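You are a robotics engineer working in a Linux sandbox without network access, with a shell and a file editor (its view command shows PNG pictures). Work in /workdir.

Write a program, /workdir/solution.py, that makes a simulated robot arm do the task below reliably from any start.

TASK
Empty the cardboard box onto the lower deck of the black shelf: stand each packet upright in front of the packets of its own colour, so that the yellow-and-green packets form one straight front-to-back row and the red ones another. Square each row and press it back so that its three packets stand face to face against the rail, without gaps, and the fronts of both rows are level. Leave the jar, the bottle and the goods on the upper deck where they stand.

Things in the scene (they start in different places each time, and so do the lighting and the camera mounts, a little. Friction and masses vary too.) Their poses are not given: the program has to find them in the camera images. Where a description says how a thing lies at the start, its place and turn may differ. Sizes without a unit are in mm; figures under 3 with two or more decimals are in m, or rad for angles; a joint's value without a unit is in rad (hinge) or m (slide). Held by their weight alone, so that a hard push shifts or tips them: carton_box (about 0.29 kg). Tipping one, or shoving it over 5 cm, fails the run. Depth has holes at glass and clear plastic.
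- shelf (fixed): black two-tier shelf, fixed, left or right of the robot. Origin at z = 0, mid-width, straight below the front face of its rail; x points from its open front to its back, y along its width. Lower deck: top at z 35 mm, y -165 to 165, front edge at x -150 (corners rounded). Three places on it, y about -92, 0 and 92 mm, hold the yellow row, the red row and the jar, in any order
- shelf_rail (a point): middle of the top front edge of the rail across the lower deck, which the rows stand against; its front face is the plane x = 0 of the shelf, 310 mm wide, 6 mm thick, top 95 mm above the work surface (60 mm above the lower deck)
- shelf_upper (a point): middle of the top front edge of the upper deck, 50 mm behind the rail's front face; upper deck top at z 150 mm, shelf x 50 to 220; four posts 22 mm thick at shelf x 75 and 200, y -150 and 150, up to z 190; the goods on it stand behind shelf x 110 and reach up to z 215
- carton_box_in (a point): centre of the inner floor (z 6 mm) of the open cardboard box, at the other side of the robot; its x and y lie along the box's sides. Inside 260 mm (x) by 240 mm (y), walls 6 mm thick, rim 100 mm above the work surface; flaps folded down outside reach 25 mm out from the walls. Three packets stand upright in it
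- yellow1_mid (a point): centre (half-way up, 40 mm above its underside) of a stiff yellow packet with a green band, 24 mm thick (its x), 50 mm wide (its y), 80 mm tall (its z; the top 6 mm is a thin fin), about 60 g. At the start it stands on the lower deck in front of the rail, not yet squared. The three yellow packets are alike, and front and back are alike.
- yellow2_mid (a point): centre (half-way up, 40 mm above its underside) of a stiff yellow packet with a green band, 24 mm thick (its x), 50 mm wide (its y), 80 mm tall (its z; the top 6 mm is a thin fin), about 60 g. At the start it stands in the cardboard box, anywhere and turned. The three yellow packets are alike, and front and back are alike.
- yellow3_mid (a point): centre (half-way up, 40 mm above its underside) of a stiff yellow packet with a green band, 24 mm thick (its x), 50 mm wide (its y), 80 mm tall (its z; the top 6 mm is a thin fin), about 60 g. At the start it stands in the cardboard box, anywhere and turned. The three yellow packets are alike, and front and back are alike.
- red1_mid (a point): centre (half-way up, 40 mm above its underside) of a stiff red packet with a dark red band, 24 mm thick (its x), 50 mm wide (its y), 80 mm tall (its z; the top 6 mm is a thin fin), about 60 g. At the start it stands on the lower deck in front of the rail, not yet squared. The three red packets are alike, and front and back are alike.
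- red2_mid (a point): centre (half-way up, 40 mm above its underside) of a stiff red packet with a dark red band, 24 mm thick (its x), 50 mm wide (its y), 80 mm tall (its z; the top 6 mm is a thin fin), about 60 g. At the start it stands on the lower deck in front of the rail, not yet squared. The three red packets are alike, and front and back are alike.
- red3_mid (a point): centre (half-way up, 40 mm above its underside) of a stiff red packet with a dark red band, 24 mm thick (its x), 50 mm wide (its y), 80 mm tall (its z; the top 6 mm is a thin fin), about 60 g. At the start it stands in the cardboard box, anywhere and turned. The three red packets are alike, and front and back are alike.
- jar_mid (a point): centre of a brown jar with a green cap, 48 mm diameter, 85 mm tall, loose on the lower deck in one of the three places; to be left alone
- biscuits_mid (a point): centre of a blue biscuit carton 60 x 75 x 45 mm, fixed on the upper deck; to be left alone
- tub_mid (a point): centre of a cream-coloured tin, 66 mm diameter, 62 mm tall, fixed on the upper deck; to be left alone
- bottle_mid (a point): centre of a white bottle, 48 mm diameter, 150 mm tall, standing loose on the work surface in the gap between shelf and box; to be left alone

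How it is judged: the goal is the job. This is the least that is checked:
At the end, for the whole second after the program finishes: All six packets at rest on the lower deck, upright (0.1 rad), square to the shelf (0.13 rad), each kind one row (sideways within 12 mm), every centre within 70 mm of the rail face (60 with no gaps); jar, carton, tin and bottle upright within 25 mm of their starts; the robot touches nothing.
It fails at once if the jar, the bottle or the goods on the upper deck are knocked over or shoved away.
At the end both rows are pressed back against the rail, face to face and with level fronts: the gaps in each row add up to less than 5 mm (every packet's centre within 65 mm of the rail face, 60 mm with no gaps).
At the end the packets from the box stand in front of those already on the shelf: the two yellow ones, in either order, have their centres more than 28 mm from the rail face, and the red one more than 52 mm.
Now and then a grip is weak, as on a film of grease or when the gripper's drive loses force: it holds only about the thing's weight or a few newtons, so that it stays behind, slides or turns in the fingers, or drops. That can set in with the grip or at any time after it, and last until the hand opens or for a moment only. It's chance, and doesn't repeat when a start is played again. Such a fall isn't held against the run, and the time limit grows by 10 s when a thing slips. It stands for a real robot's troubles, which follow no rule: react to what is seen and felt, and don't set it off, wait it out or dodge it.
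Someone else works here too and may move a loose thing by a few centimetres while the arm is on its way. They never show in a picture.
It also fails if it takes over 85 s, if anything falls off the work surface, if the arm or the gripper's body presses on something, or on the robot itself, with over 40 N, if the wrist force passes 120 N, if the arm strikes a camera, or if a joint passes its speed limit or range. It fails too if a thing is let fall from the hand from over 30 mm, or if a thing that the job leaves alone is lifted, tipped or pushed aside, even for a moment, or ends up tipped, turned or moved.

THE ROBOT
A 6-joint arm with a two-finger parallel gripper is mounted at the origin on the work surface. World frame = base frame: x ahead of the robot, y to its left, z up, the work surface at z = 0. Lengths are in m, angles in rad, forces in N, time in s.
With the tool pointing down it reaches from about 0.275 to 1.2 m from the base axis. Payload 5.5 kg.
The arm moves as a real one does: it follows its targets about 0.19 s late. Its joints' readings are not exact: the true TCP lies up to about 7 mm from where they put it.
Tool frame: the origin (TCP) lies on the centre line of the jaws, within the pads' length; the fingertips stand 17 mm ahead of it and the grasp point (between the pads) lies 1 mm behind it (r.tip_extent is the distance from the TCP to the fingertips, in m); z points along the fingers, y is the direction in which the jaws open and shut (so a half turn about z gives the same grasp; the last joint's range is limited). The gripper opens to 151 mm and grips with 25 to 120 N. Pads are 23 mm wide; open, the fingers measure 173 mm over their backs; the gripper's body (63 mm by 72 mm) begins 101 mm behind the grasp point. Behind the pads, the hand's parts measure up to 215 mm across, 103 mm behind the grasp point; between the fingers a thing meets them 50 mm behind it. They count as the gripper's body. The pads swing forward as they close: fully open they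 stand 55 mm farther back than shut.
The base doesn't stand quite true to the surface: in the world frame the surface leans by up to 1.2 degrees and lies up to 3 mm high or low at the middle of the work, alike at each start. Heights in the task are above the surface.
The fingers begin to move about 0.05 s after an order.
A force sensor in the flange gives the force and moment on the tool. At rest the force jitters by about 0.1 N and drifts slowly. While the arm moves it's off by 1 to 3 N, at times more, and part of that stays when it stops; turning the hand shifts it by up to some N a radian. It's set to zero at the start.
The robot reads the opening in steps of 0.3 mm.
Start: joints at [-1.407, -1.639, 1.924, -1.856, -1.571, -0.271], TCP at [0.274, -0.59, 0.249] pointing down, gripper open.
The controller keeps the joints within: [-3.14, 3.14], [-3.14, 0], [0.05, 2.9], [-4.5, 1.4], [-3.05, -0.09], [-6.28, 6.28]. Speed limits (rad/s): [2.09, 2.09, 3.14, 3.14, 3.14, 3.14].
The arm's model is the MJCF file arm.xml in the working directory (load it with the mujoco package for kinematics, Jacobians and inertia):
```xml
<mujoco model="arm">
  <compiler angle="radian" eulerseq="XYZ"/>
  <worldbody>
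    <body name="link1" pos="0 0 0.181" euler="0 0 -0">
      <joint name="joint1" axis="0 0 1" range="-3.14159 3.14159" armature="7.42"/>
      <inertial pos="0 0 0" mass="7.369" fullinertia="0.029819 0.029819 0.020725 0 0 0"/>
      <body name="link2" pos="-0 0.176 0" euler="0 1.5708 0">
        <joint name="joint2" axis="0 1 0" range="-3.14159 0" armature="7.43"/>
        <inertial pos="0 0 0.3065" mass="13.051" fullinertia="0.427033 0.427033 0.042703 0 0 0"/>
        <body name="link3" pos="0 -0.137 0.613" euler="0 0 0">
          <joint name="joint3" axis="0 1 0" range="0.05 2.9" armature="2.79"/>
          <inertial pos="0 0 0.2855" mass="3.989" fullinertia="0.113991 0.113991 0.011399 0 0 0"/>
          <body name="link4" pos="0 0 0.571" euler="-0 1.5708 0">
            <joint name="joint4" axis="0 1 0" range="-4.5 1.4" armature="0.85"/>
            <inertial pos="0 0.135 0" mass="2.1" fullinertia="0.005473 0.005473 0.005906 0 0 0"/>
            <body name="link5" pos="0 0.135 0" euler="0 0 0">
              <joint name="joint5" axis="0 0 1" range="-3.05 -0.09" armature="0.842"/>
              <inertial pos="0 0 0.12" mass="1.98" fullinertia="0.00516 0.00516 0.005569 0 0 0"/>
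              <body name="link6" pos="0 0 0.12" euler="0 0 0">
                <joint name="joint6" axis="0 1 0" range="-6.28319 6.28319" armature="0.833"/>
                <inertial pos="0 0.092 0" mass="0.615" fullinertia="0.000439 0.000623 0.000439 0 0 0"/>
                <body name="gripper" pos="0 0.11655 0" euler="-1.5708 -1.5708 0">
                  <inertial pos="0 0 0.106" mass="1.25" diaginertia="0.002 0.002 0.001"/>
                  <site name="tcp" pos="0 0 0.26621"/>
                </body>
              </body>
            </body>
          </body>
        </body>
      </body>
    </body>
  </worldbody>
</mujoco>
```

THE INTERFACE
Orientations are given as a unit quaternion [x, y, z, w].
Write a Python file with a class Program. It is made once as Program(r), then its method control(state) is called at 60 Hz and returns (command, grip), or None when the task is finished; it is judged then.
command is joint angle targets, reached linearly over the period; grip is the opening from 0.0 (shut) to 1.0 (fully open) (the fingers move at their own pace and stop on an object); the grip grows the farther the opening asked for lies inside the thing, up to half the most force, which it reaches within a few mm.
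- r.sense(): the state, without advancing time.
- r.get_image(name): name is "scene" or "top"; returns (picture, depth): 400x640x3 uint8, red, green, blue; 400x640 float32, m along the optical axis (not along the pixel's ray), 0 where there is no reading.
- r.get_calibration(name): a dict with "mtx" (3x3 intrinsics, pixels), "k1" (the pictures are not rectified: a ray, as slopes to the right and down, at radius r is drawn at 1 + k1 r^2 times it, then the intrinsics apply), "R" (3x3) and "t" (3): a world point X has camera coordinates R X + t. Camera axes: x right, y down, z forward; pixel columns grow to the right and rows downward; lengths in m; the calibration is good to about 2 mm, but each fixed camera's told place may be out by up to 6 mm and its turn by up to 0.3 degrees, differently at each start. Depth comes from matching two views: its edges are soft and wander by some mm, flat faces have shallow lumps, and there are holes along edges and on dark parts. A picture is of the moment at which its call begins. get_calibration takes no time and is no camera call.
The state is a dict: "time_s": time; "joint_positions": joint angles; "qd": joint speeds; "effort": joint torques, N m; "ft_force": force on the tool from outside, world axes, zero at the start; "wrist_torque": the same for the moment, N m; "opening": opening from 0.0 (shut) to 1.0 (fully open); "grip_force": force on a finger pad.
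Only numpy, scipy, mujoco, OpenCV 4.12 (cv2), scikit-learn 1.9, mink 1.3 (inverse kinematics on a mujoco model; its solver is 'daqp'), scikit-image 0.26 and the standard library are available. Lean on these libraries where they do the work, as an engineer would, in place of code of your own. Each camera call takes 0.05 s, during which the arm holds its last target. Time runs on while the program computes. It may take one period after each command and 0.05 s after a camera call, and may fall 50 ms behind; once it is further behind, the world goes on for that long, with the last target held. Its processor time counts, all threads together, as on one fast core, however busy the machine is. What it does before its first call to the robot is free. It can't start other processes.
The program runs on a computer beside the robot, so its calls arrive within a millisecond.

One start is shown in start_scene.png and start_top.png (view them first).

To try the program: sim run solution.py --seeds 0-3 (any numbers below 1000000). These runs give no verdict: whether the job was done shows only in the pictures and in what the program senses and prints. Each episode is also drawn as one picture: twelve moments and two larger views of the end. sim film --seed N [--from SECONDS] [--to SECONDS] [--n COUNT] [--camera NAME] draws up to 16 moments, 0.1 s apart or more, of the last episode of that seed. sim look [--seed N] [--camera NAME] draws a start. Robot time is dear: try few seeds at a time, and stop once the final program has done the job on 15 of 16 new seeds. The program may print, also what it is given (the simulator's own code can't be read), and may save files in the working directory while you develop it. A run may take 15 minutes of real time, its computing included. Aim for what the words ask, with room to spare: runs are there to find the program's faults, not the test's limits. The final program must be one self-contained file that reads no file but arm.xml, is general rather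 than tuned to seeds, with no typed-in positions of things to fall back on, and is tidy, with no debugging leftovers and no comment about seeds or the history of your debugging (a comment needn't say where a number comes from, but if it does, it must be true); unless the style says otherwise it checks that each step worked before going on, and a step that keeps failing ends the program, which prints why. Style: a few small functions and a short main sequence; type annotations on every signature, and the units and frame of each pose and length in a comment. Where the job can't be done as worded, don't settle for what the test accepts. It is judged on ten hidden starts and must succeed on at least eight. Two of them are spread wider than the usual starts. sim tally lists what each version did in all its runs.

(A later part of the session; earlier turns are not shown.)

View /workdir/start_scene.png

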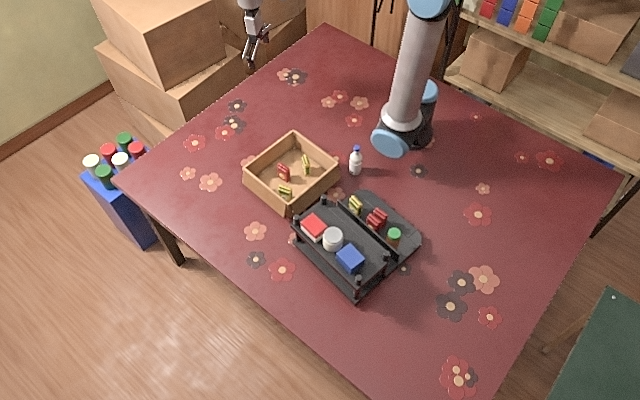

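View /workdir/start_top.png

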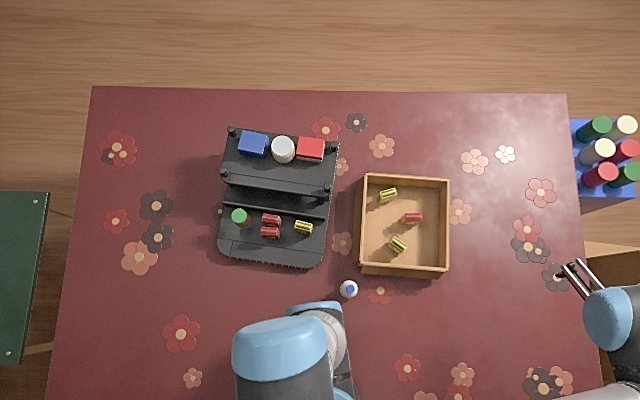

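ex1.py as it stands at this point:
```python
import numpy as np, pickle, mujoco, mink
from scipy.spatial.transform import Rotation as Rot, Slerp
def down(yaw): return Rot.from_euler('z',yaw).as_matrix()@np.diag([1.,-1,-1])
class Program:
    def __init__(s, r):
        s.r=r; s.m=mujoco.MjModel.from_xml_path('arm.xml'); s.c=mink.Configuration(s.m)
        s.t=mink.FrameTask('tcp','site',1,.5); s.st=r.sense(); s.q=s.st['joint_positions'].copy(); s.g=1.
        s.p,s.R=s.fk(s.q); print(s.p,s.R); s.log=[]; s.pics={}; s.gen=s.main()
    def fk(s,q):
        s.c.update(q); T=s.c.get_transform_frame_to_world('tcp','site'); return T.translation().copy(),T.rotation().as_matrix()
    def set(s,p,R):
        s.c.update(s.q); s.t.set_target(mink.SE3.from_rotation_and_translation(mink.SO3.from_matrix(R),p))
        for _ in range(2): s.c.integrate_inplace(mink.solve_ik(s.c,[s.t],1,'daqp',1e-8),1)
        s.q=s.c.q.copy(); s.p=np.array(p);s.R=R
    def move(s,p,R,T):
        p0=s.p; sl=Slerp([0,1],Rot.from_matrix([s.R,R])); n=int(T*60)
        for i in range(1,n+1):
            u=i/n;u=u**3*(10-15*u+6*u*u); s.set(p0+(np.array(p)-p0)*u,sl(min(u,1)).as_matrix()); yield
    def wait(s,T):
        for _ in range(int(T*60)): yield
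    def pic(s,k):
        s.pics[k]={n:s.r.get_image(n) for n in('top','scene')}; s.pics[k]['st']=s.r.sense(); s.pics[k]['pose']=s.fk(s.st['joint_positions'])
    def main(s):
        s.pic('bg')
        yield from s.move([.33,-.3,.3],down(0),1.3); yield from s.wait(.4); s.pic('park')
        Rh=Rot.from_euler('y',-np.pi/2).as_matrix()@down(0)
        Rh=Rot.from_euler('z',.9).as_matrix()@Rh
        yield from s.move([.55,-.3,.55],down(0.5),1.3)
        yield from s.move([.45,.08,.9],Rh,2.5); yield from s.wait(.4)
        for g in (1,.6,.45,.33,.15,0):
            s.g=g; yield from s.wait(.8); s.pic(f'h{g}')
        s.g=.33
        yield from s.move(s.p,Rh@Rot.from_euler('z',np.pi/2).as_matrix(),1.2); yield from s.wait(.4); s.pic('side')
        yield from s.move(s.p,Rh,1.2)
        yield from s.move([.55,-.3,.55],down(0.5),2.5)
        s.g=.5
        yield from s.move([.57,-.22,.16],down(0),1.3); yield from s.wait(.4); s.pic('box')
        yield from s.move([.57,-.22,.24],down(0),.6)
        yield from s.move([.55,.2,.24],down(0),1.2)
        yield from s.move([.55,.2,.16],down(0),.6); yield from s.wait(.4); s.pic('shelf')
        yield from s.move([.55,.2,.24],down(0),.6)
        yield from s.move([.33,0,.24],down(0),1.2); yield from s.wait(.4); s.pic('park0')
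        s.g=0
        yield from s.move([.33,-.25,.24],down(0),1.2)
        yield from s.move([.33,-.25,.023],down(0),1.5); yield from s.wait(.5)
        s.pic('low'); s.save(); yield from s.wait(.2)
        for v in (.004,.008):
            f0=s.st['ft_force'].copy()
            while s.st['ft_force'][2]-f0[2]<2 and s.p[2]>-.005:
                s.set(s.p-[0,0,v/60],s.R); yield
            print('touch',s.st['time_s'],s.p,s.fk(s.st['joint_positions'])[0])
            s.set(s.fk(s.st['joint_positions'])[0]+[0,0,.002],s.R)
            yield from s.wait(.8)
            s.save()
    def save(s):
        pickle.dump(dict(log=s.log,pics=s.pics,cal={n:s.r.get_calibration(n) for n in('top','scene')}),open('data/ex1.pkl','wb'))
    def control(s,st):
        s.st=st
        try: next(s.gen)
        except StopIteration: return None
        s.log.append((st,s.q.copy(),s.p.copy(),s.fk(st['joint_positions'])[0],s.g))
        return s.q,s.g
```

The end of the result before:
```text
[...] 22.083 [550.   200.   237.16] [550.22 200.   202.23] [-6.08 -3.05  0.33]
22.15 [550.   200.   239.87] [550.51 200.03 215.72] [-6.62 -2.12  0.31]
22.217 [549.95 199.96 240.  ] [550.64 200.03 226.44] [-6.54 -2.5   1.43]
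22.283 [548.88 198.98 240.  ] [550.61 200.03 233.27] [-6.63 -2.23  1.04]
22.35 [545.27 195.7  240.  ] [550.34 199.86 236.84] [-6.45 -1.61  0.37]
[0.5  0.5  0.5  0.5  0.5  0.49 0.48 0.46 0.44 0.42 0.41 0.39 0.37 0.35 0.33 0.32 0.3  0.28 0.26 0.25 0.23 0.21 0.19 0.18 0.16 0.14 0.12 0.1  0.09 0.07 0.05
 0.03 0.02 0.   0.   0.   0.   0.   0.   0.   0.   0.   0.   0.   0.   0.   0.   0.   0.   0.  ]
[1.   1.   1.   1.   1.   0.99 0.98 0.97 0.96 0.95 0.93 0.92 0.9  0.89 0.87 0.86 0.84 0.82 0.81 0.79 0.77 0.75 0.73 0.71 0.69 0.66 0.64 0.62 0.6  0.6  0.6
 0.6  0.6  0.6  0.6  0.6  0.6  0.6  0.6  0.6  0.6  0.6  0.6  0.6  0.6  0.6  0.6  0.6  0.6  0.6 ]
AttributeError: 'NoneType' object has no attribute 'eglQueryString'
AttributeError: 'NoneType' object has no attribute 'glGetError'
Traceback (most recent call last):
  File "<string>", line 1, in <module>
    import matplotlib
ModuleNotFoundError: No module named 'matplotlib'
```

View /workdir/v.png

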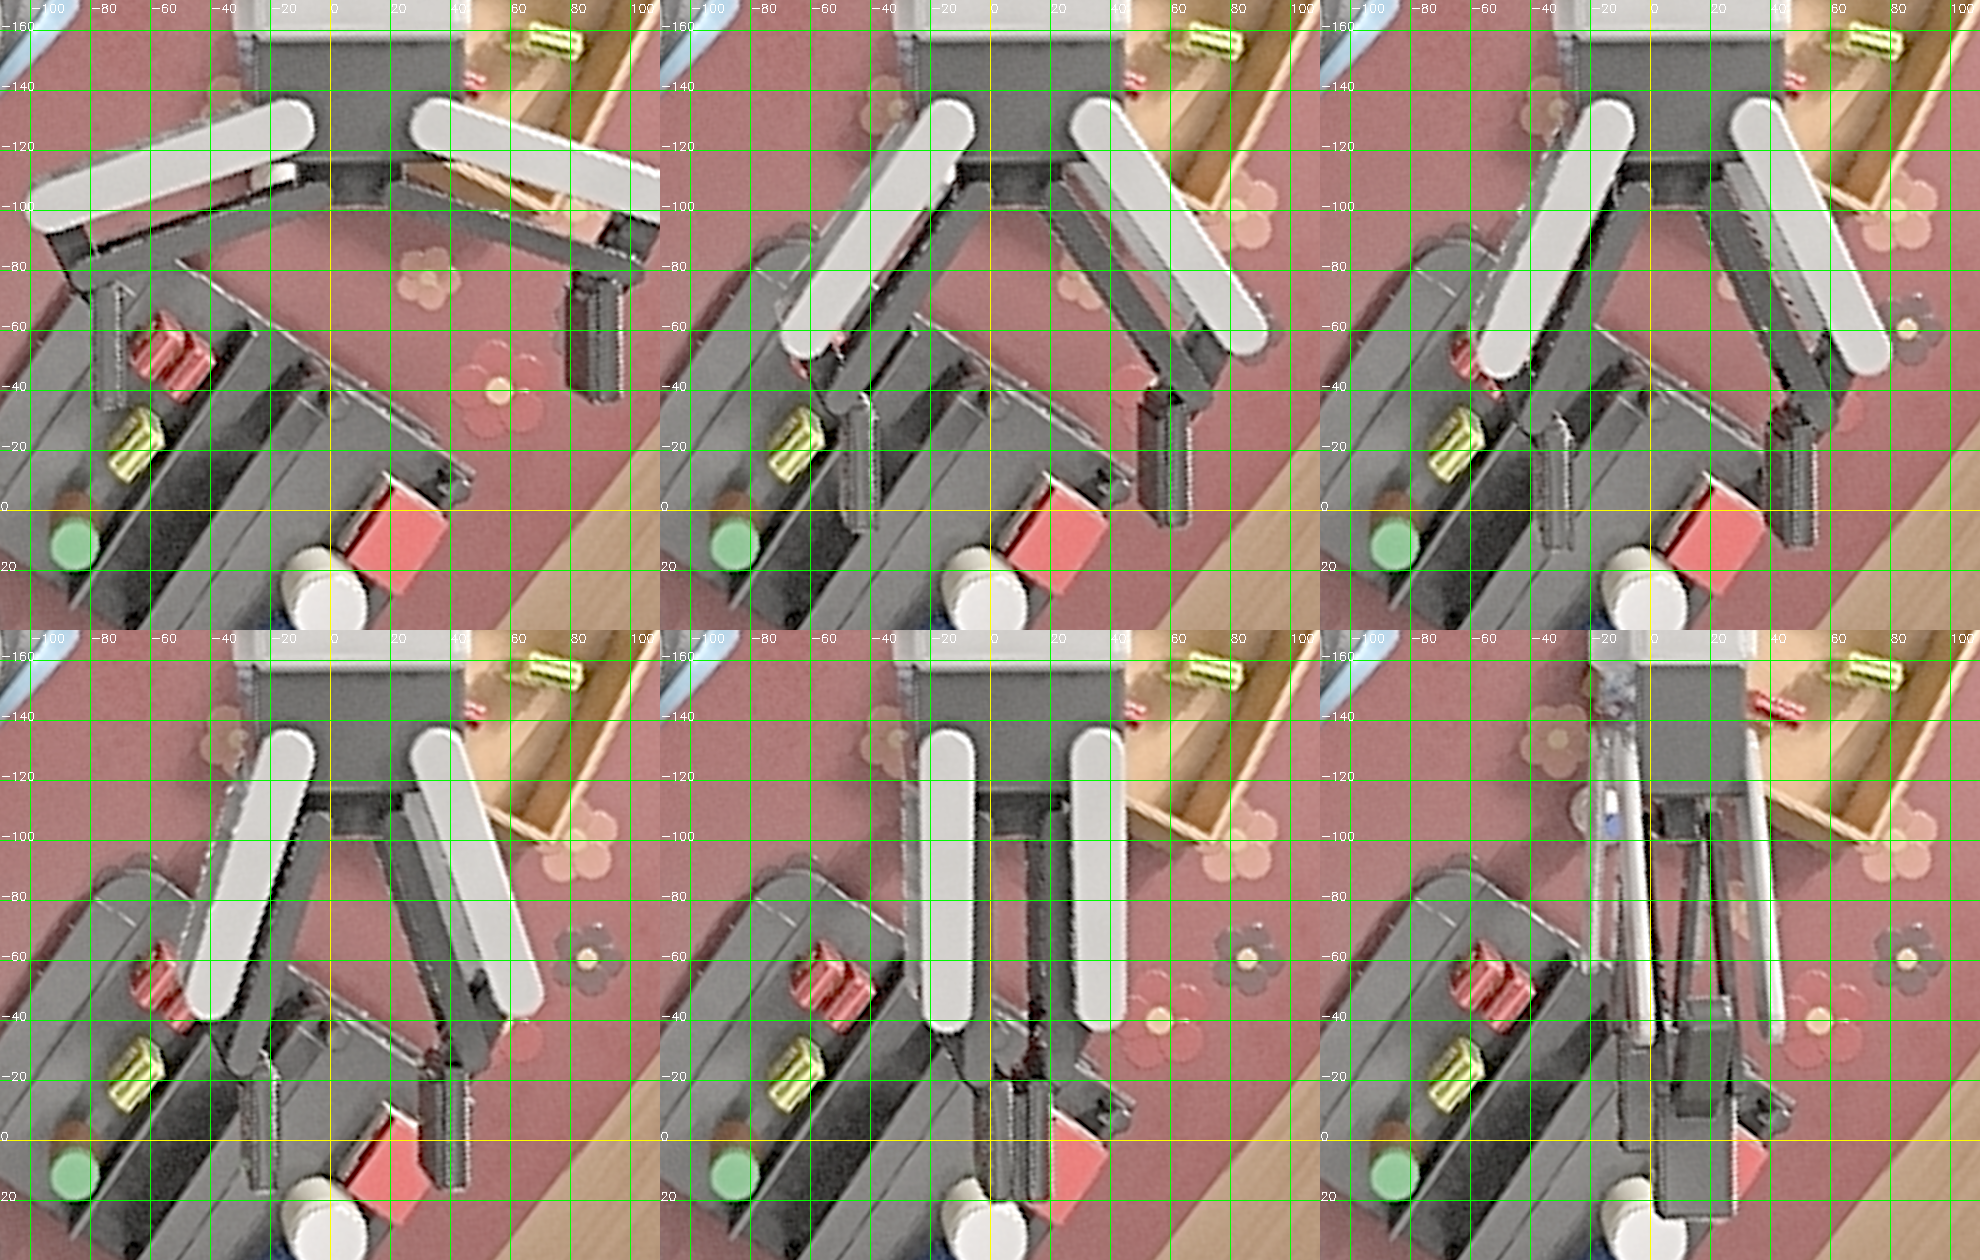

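```bash
cd /workdir; cat > v5.py <<'E'
import pickle,cv2,numpy as np
np.set_printoptions(precision=2,suppress=True,linewidth=160)
def cloud(dp,cal):
    K=cal['mtx'];v,u=np.mgrid[:400,:640]
    x=(u-K[0,2])/K[0,0];y=(v-K[1,2])/K[1,1];s=1
    for _ in range(4): s=1/(1+cal['k1']*(x*x+y*y)*s*s)
    return (np.dstack([x*s*dp,y*s*dp,dp])-cal['t'])@cal['R']
rows=[]
for k in range(8):
    d=pickle.load(open(f'data/g{k}.pkl','rb'))
    out=[]
    for n in('top','scene'):
        dp=d[n][0][1];P=cloud(dp,d[n+'_cal']);Q=P[(dp>0)&(abs(P[...,2])<.03)&(abs(P[...,1])<.55)&(P[...,0]>.2)&(P[...,0]<.9)]
        A=np.c_[Q[:,0]-.55,Q[:,1],np.ones(len(Q))];ok=np.ones(len(Q),bool)
        for t in(.015,.01,.008,.008):
            c=np.linalg.lstsq(A[ok],Q[ok,2])[0];e=Q[:,2]-A@c;ok=abs(e)<t
        out+= [np.degrees(c[:2]),round(c[2]*1e3,1),round(e[ok].std()*1e3,1)]
        if n=='top':
            h=P[...,2]-(c[0]*(P[...,0]-.55)+c[1]*P[...,1]+c[2]);h[dp==0]=np.nan
            rows.append(cv2.applyColorMap(np.nan_to_num(np.clip(h/.03+.5,0,1)*255).astype('uint8'),cv2.COLORMAP_TURBO))
    print(k,*out)
cv2.imwrite('w.png',np.vstack([np.hstack(rows[:3]),np.hstack(rows[3:6])]))
t=[]
for k,(x,y) in((0,(370,155)),(0,(210,175)),(1,(220,155)),(5,(420,190))):
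    d=pickle.load(open(f'data/g{k}.pkl','rb'));im=d['top'][0][0][y:y+75,x:x+70].astype('f4')
    gr=(im[...,1]-im[...,0])/(im[...,1]+im[...,0]+1)
    t.append(np.vstack([cv2.resize(a,None,fx=7,fy=7,interpolation=0) for a in(im[...,::-1].astype('uint8'),cv2.applyColorMap(np.clip((gr+.6)/.8*255,0,255).astype('uint8'),cv2.COLORMAP_TURBO))]))
cv2.imwrite('v.png',np.hstack(t))
E
python v5.py
```

View /workdir/v.png

View /workdir/w.png

```text
0 [ 0.42 -0.76] 3.9 3.5 [ 0.13 -0.59] 3.5 4.0
1 [ 0.35 -0.47] -10.8 3.6 [ 0.6  -0.65] 4.0 4.0
2 [ 0.34 -1.01] -5.0 3.6 [ 0.49 -0.92] -4.4 4.0
3 [ 0.63 -0.85] 3.0 3.6 [ 0.39 -0.62] -13.8 4.1
4 [ 0.27 -0.92] -2.3 3.6 [ 0.19 -0.89] 10.2 4.0
5 [ 0.28 -0.91] 3.0 3.6 [ 0.07 -1.02] 7.7 4.0
6 [ 0.52 -0.88] -10.2 3.6 [-0.   -0.88] 0.9 4.0
7 [ 0.46 -1.13] 3.6 3.6 [ 0.4  -0.77] -6.0 4.0
```

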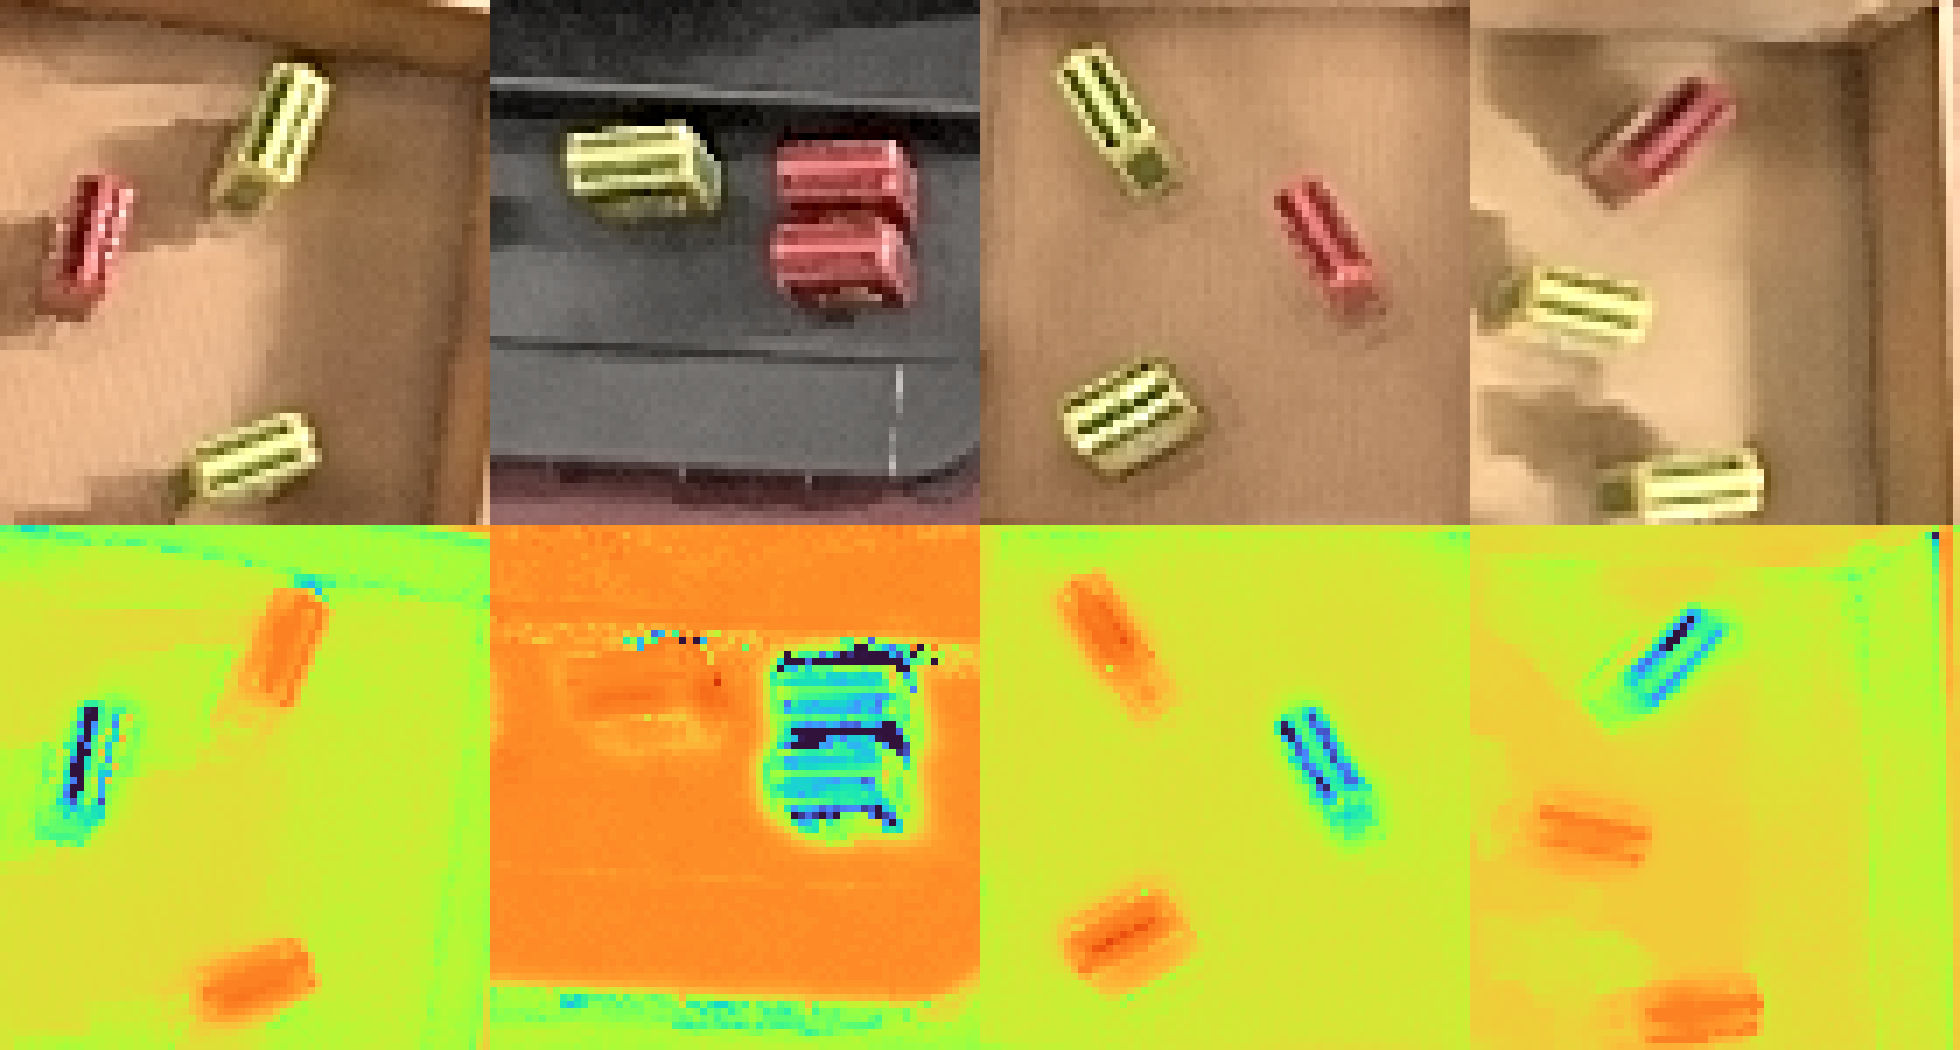

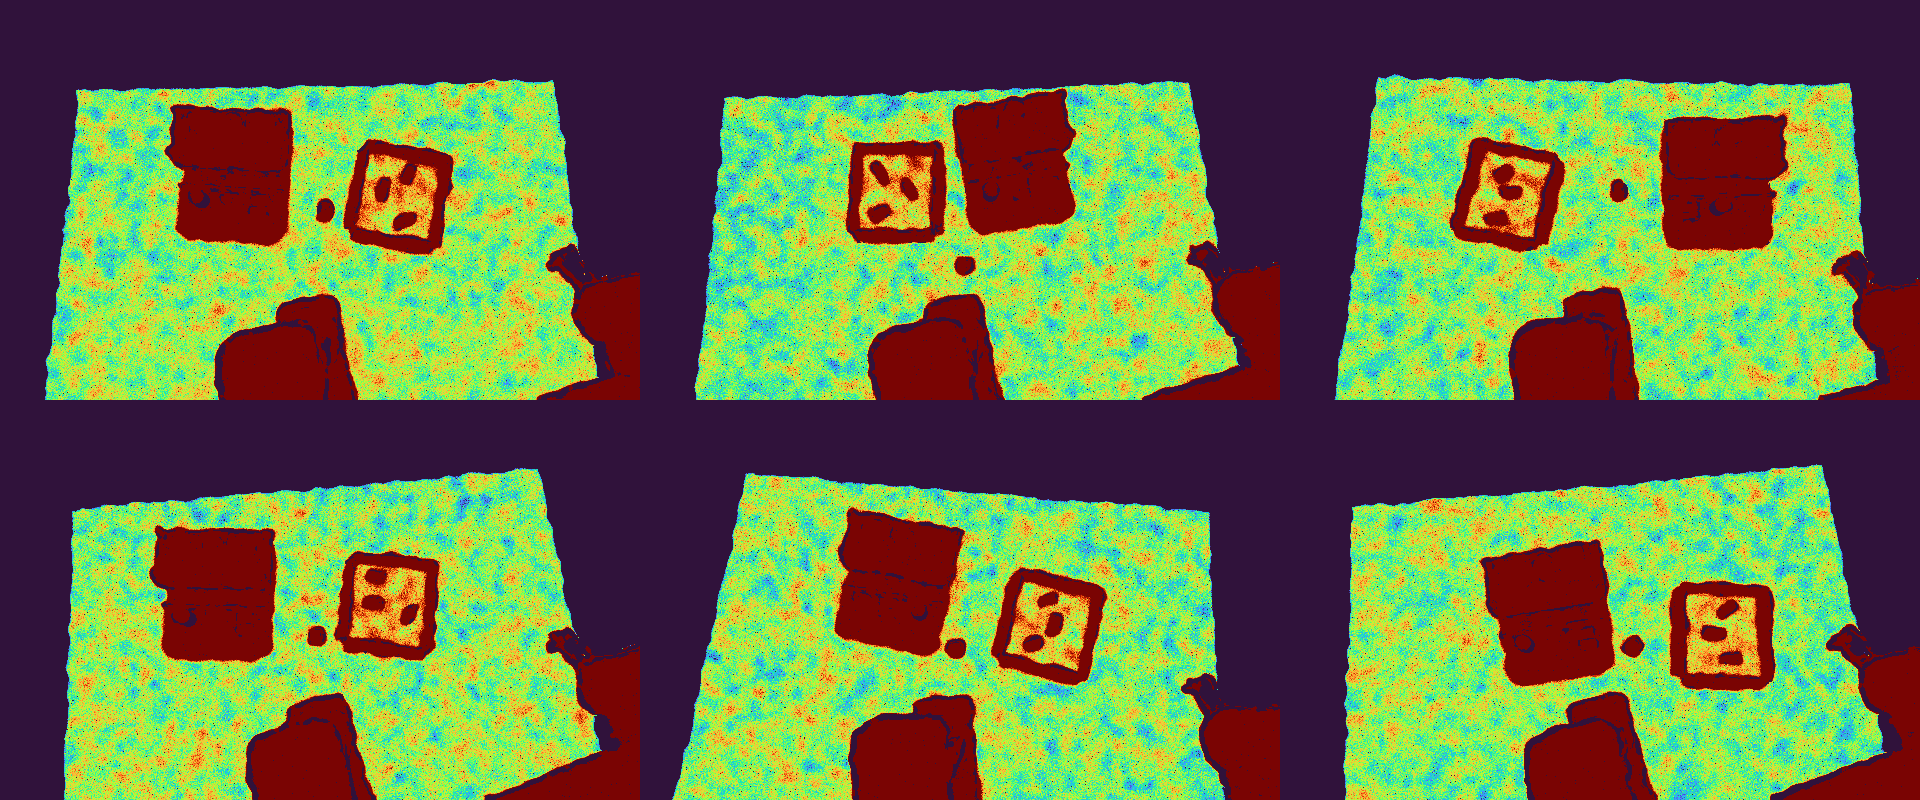

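```bash
cd /workdir; python - <<'E'
s=open('ex1.py').read()
a=s.index("    def main(s):"); b=s.index("    def control")
s=s[:a]+'''    def main(s):
        s.pic('bg'); s.g=.5
        def ori(yaw,t): return Rot.from_euler('ZY',[yaw,t]).as_matrix()@np.diag([1.,-1,-1])
        R=ori(-np.pi/2,.85)
        for i,p in enumerate([(.5,-.25,.21),(.5,0,.21),(.5,.25,.21),(.36,.0,.21)]):
            yield from s.move(p,R,1.5 if i==0 else 1.1); yield from s.wait(.45); s.pic(f'c{i}')
        yield from s.move((.26,-.18,.21),ori(0,0),1.5); yield from s.wait(.4); s.pic('lr')
        import os
        pickle.dump(dict(pics=s.pics,cal={n:s.r.get_calibration(n) for n in('top','scene')}),open('data/h%d.pkl'%len([f for f in os.listdir('data') if f[0]=='h']),'wb'))
'''+s[b:]
open('ex2.py','w').write(s)
E
sim run ex2.py --seeds 1-3 | grep -v '^    '
cat > v6.py <<'E'
import pickle,cv2,numpy as np
rows=[]
for j in range(3):
  d=pickle.load(open(f'data/h{j}.pkl','rb'));P=d['pics'];t=[]
  for n in('top','scene'):
    c=d['cal'][n]
    for k in('c0','c1','c2','c3'):
        p,R=P[k]['pose'];Y=c['R']@(p-.07*R[:,2])+c['t'];u,v=(Y[:2]/Y[2]*c['mtx'][0,0]+c['mtx'][:2,2]).astype(int)
        t.append(cv2.resize(P[k][n][0][v-40:v+40,u-40:u+40,::-1],None,fx=3,fy=3,interpolation=cv2.INTER_CUBIC))
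  rows.append(np.hstack(t))
rows.append(np.hstack([pickle.load(open(f'data/h{j}.pkl','rb'))['pics']['lr']['top'][0][...,::-1] for j in range(3)]))
cv2.imwrite('v.png',np.vstack(rows))
E
python v6.py
```

View /workdir/v.png

```text
seed 1: ran (10.4 s)
  peaks (forces smoothed over 0.04 s; joint_speed as a share of its limit): {'wrist_N': 2.2, 'joint_speed': 0.6}
  printed:
seed 2: ran (10.4 s)
  peaks (forces smoothed over 0.04 s; joint_speed as a share of its limit): {'wrist_N': 2.2, 'joint_speed': 0.6}
  printed:
seed 3: ran (10.4 s)
  peaks (forces smoothed over 0.04 s; joint_speed as a share of its limit): {'wrist_N': 2.2, 'joint_speed': 0.6}
  printed:
seed 1 drawn, picture: /workdir/pics/film_13_1.png
seed 2 drawn, picture: /workdir/pics/film_13_2.png
seed 3 drawn, picture: /workdir/pics/film_13_3.png
3 run
Traceback (most recent call last):
  File "/workdir/v6.py", line 4, in <module>
    d=pickle.load(open(f'data/h{j}.pkl','rb'));P=d['pics'];t=[]
                  ~~~~^^^^^^^^^^^^^^^^^^^^^^^
FileNotFoundError: [Errno 2] No such file or directory: 'data/h2.pkl'
```

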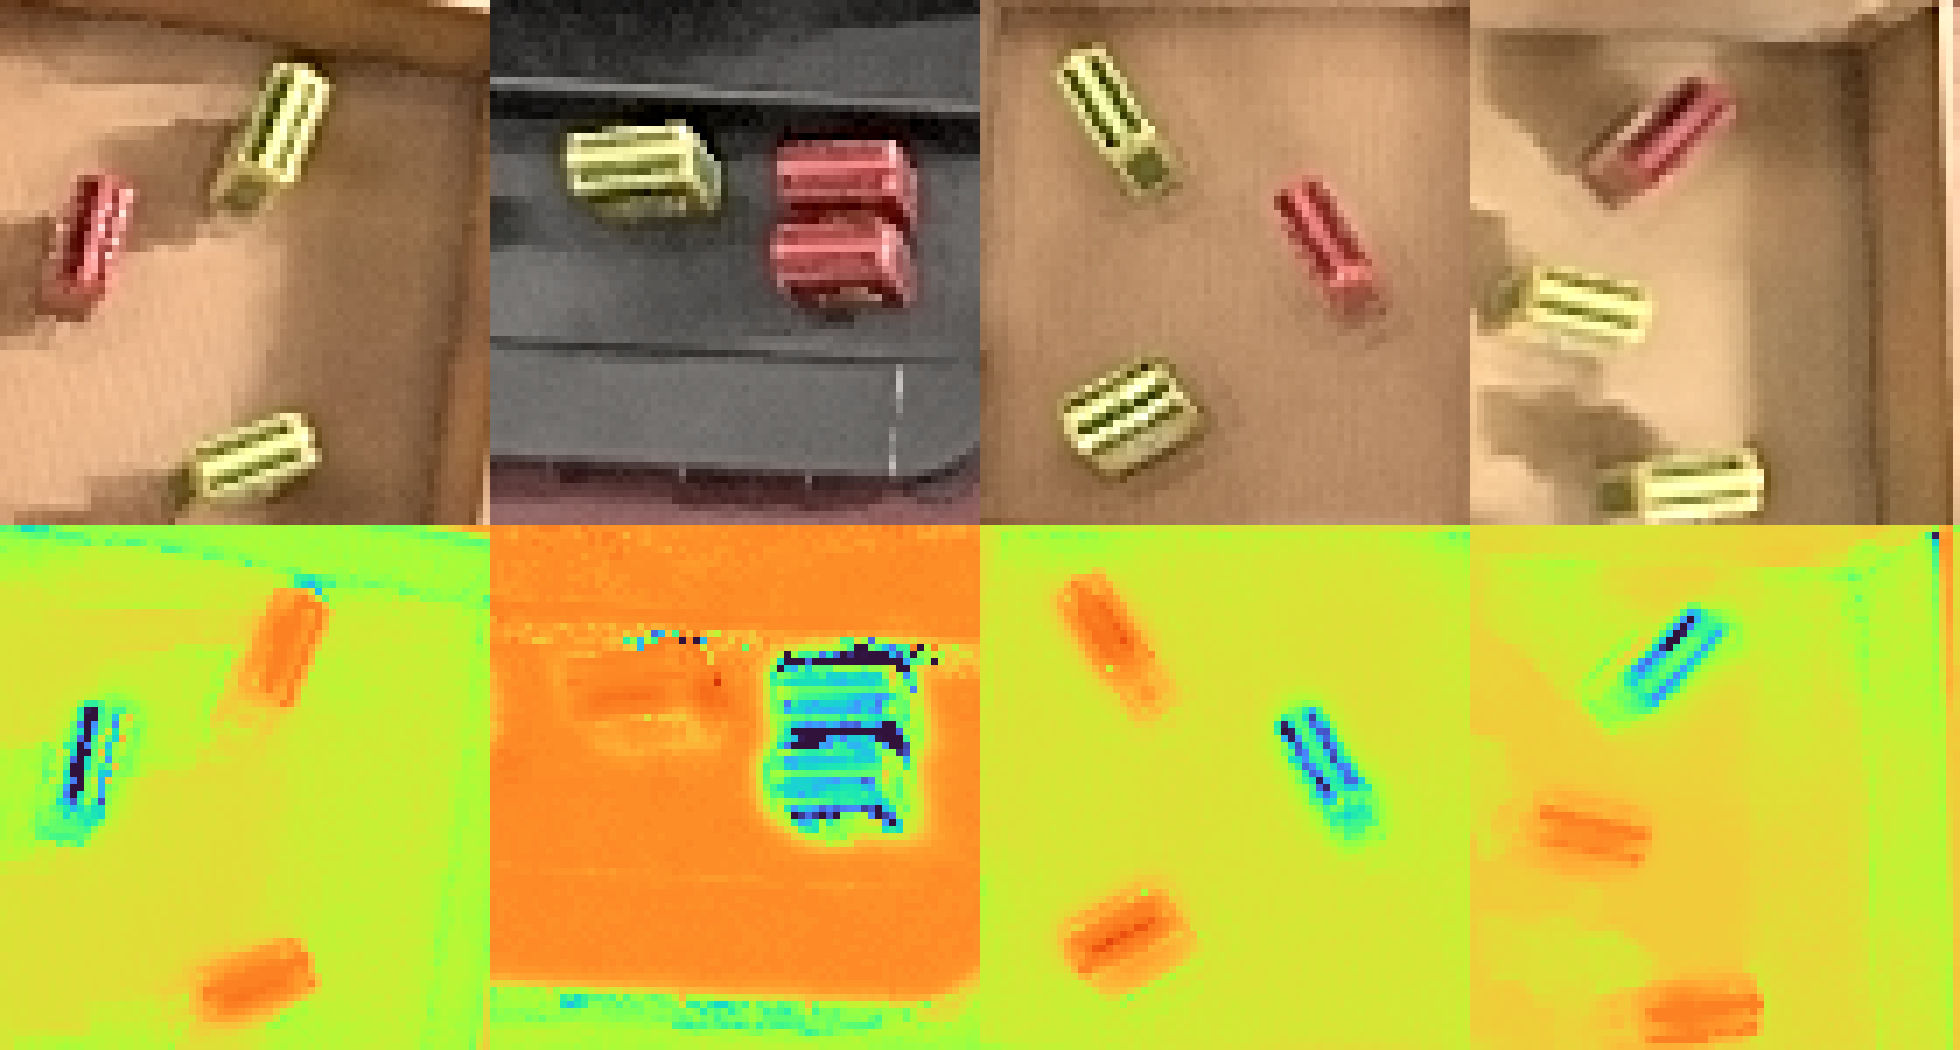

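```bash
cd /workdir; ls -la data; sed -i 's/range(3)/range(2)/g' v6.py; sed -i 's/^rows.append(np.hstack(\[pickle.*/rows.append(cv2.resize(np.hstack([pickle.load(open(f"data\/h{j}.pkl","rb"))["pics"]["lr"]["top"][0][...,::-1] for j in range(2)]),(1920,600)))/' v6.py; python v6.py
```

View /workdir/v.png

```text
total 200568
drwxr-xr-x 2 agent agent     4096 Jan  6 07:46 .
drwxr-xr-x 4 agent agent     4096 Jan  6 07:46 ..
-rw-r--r-- 1 agent agent 47628244 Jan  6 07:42 ex1.pkl
-rw-r--r-- 1 agent agent 14338067 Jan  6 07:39 g0.pkl
-rw-r--r-- 1 agent agent 14338067 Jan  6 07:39 g1.pkl
-rw-r--r-- 1 agent agent 14338067 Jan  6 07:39 g2.pkl
-rw-r--r-- 1 agent agent 14338067 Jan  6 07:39 g3.pkl
-rw-r--r-- 1 agent agent 14338067 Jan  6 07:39 g4.pkl
-rw-r--r-- 1 agent agent 14338067 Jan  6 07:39 g5.pkl
-rw-r--r-- 1 agent agent 14338067 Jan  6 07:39 g6.pkl
-rw-r--r-- 1 agent agent 14338067 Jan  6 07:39 g7.pkl
-rw-r--r-- 1 agent agent 21509446 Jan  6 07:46 h0.pkl
-rw-r--r-- 1 agent agent 21509446 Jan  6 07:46 h1.pkl
```

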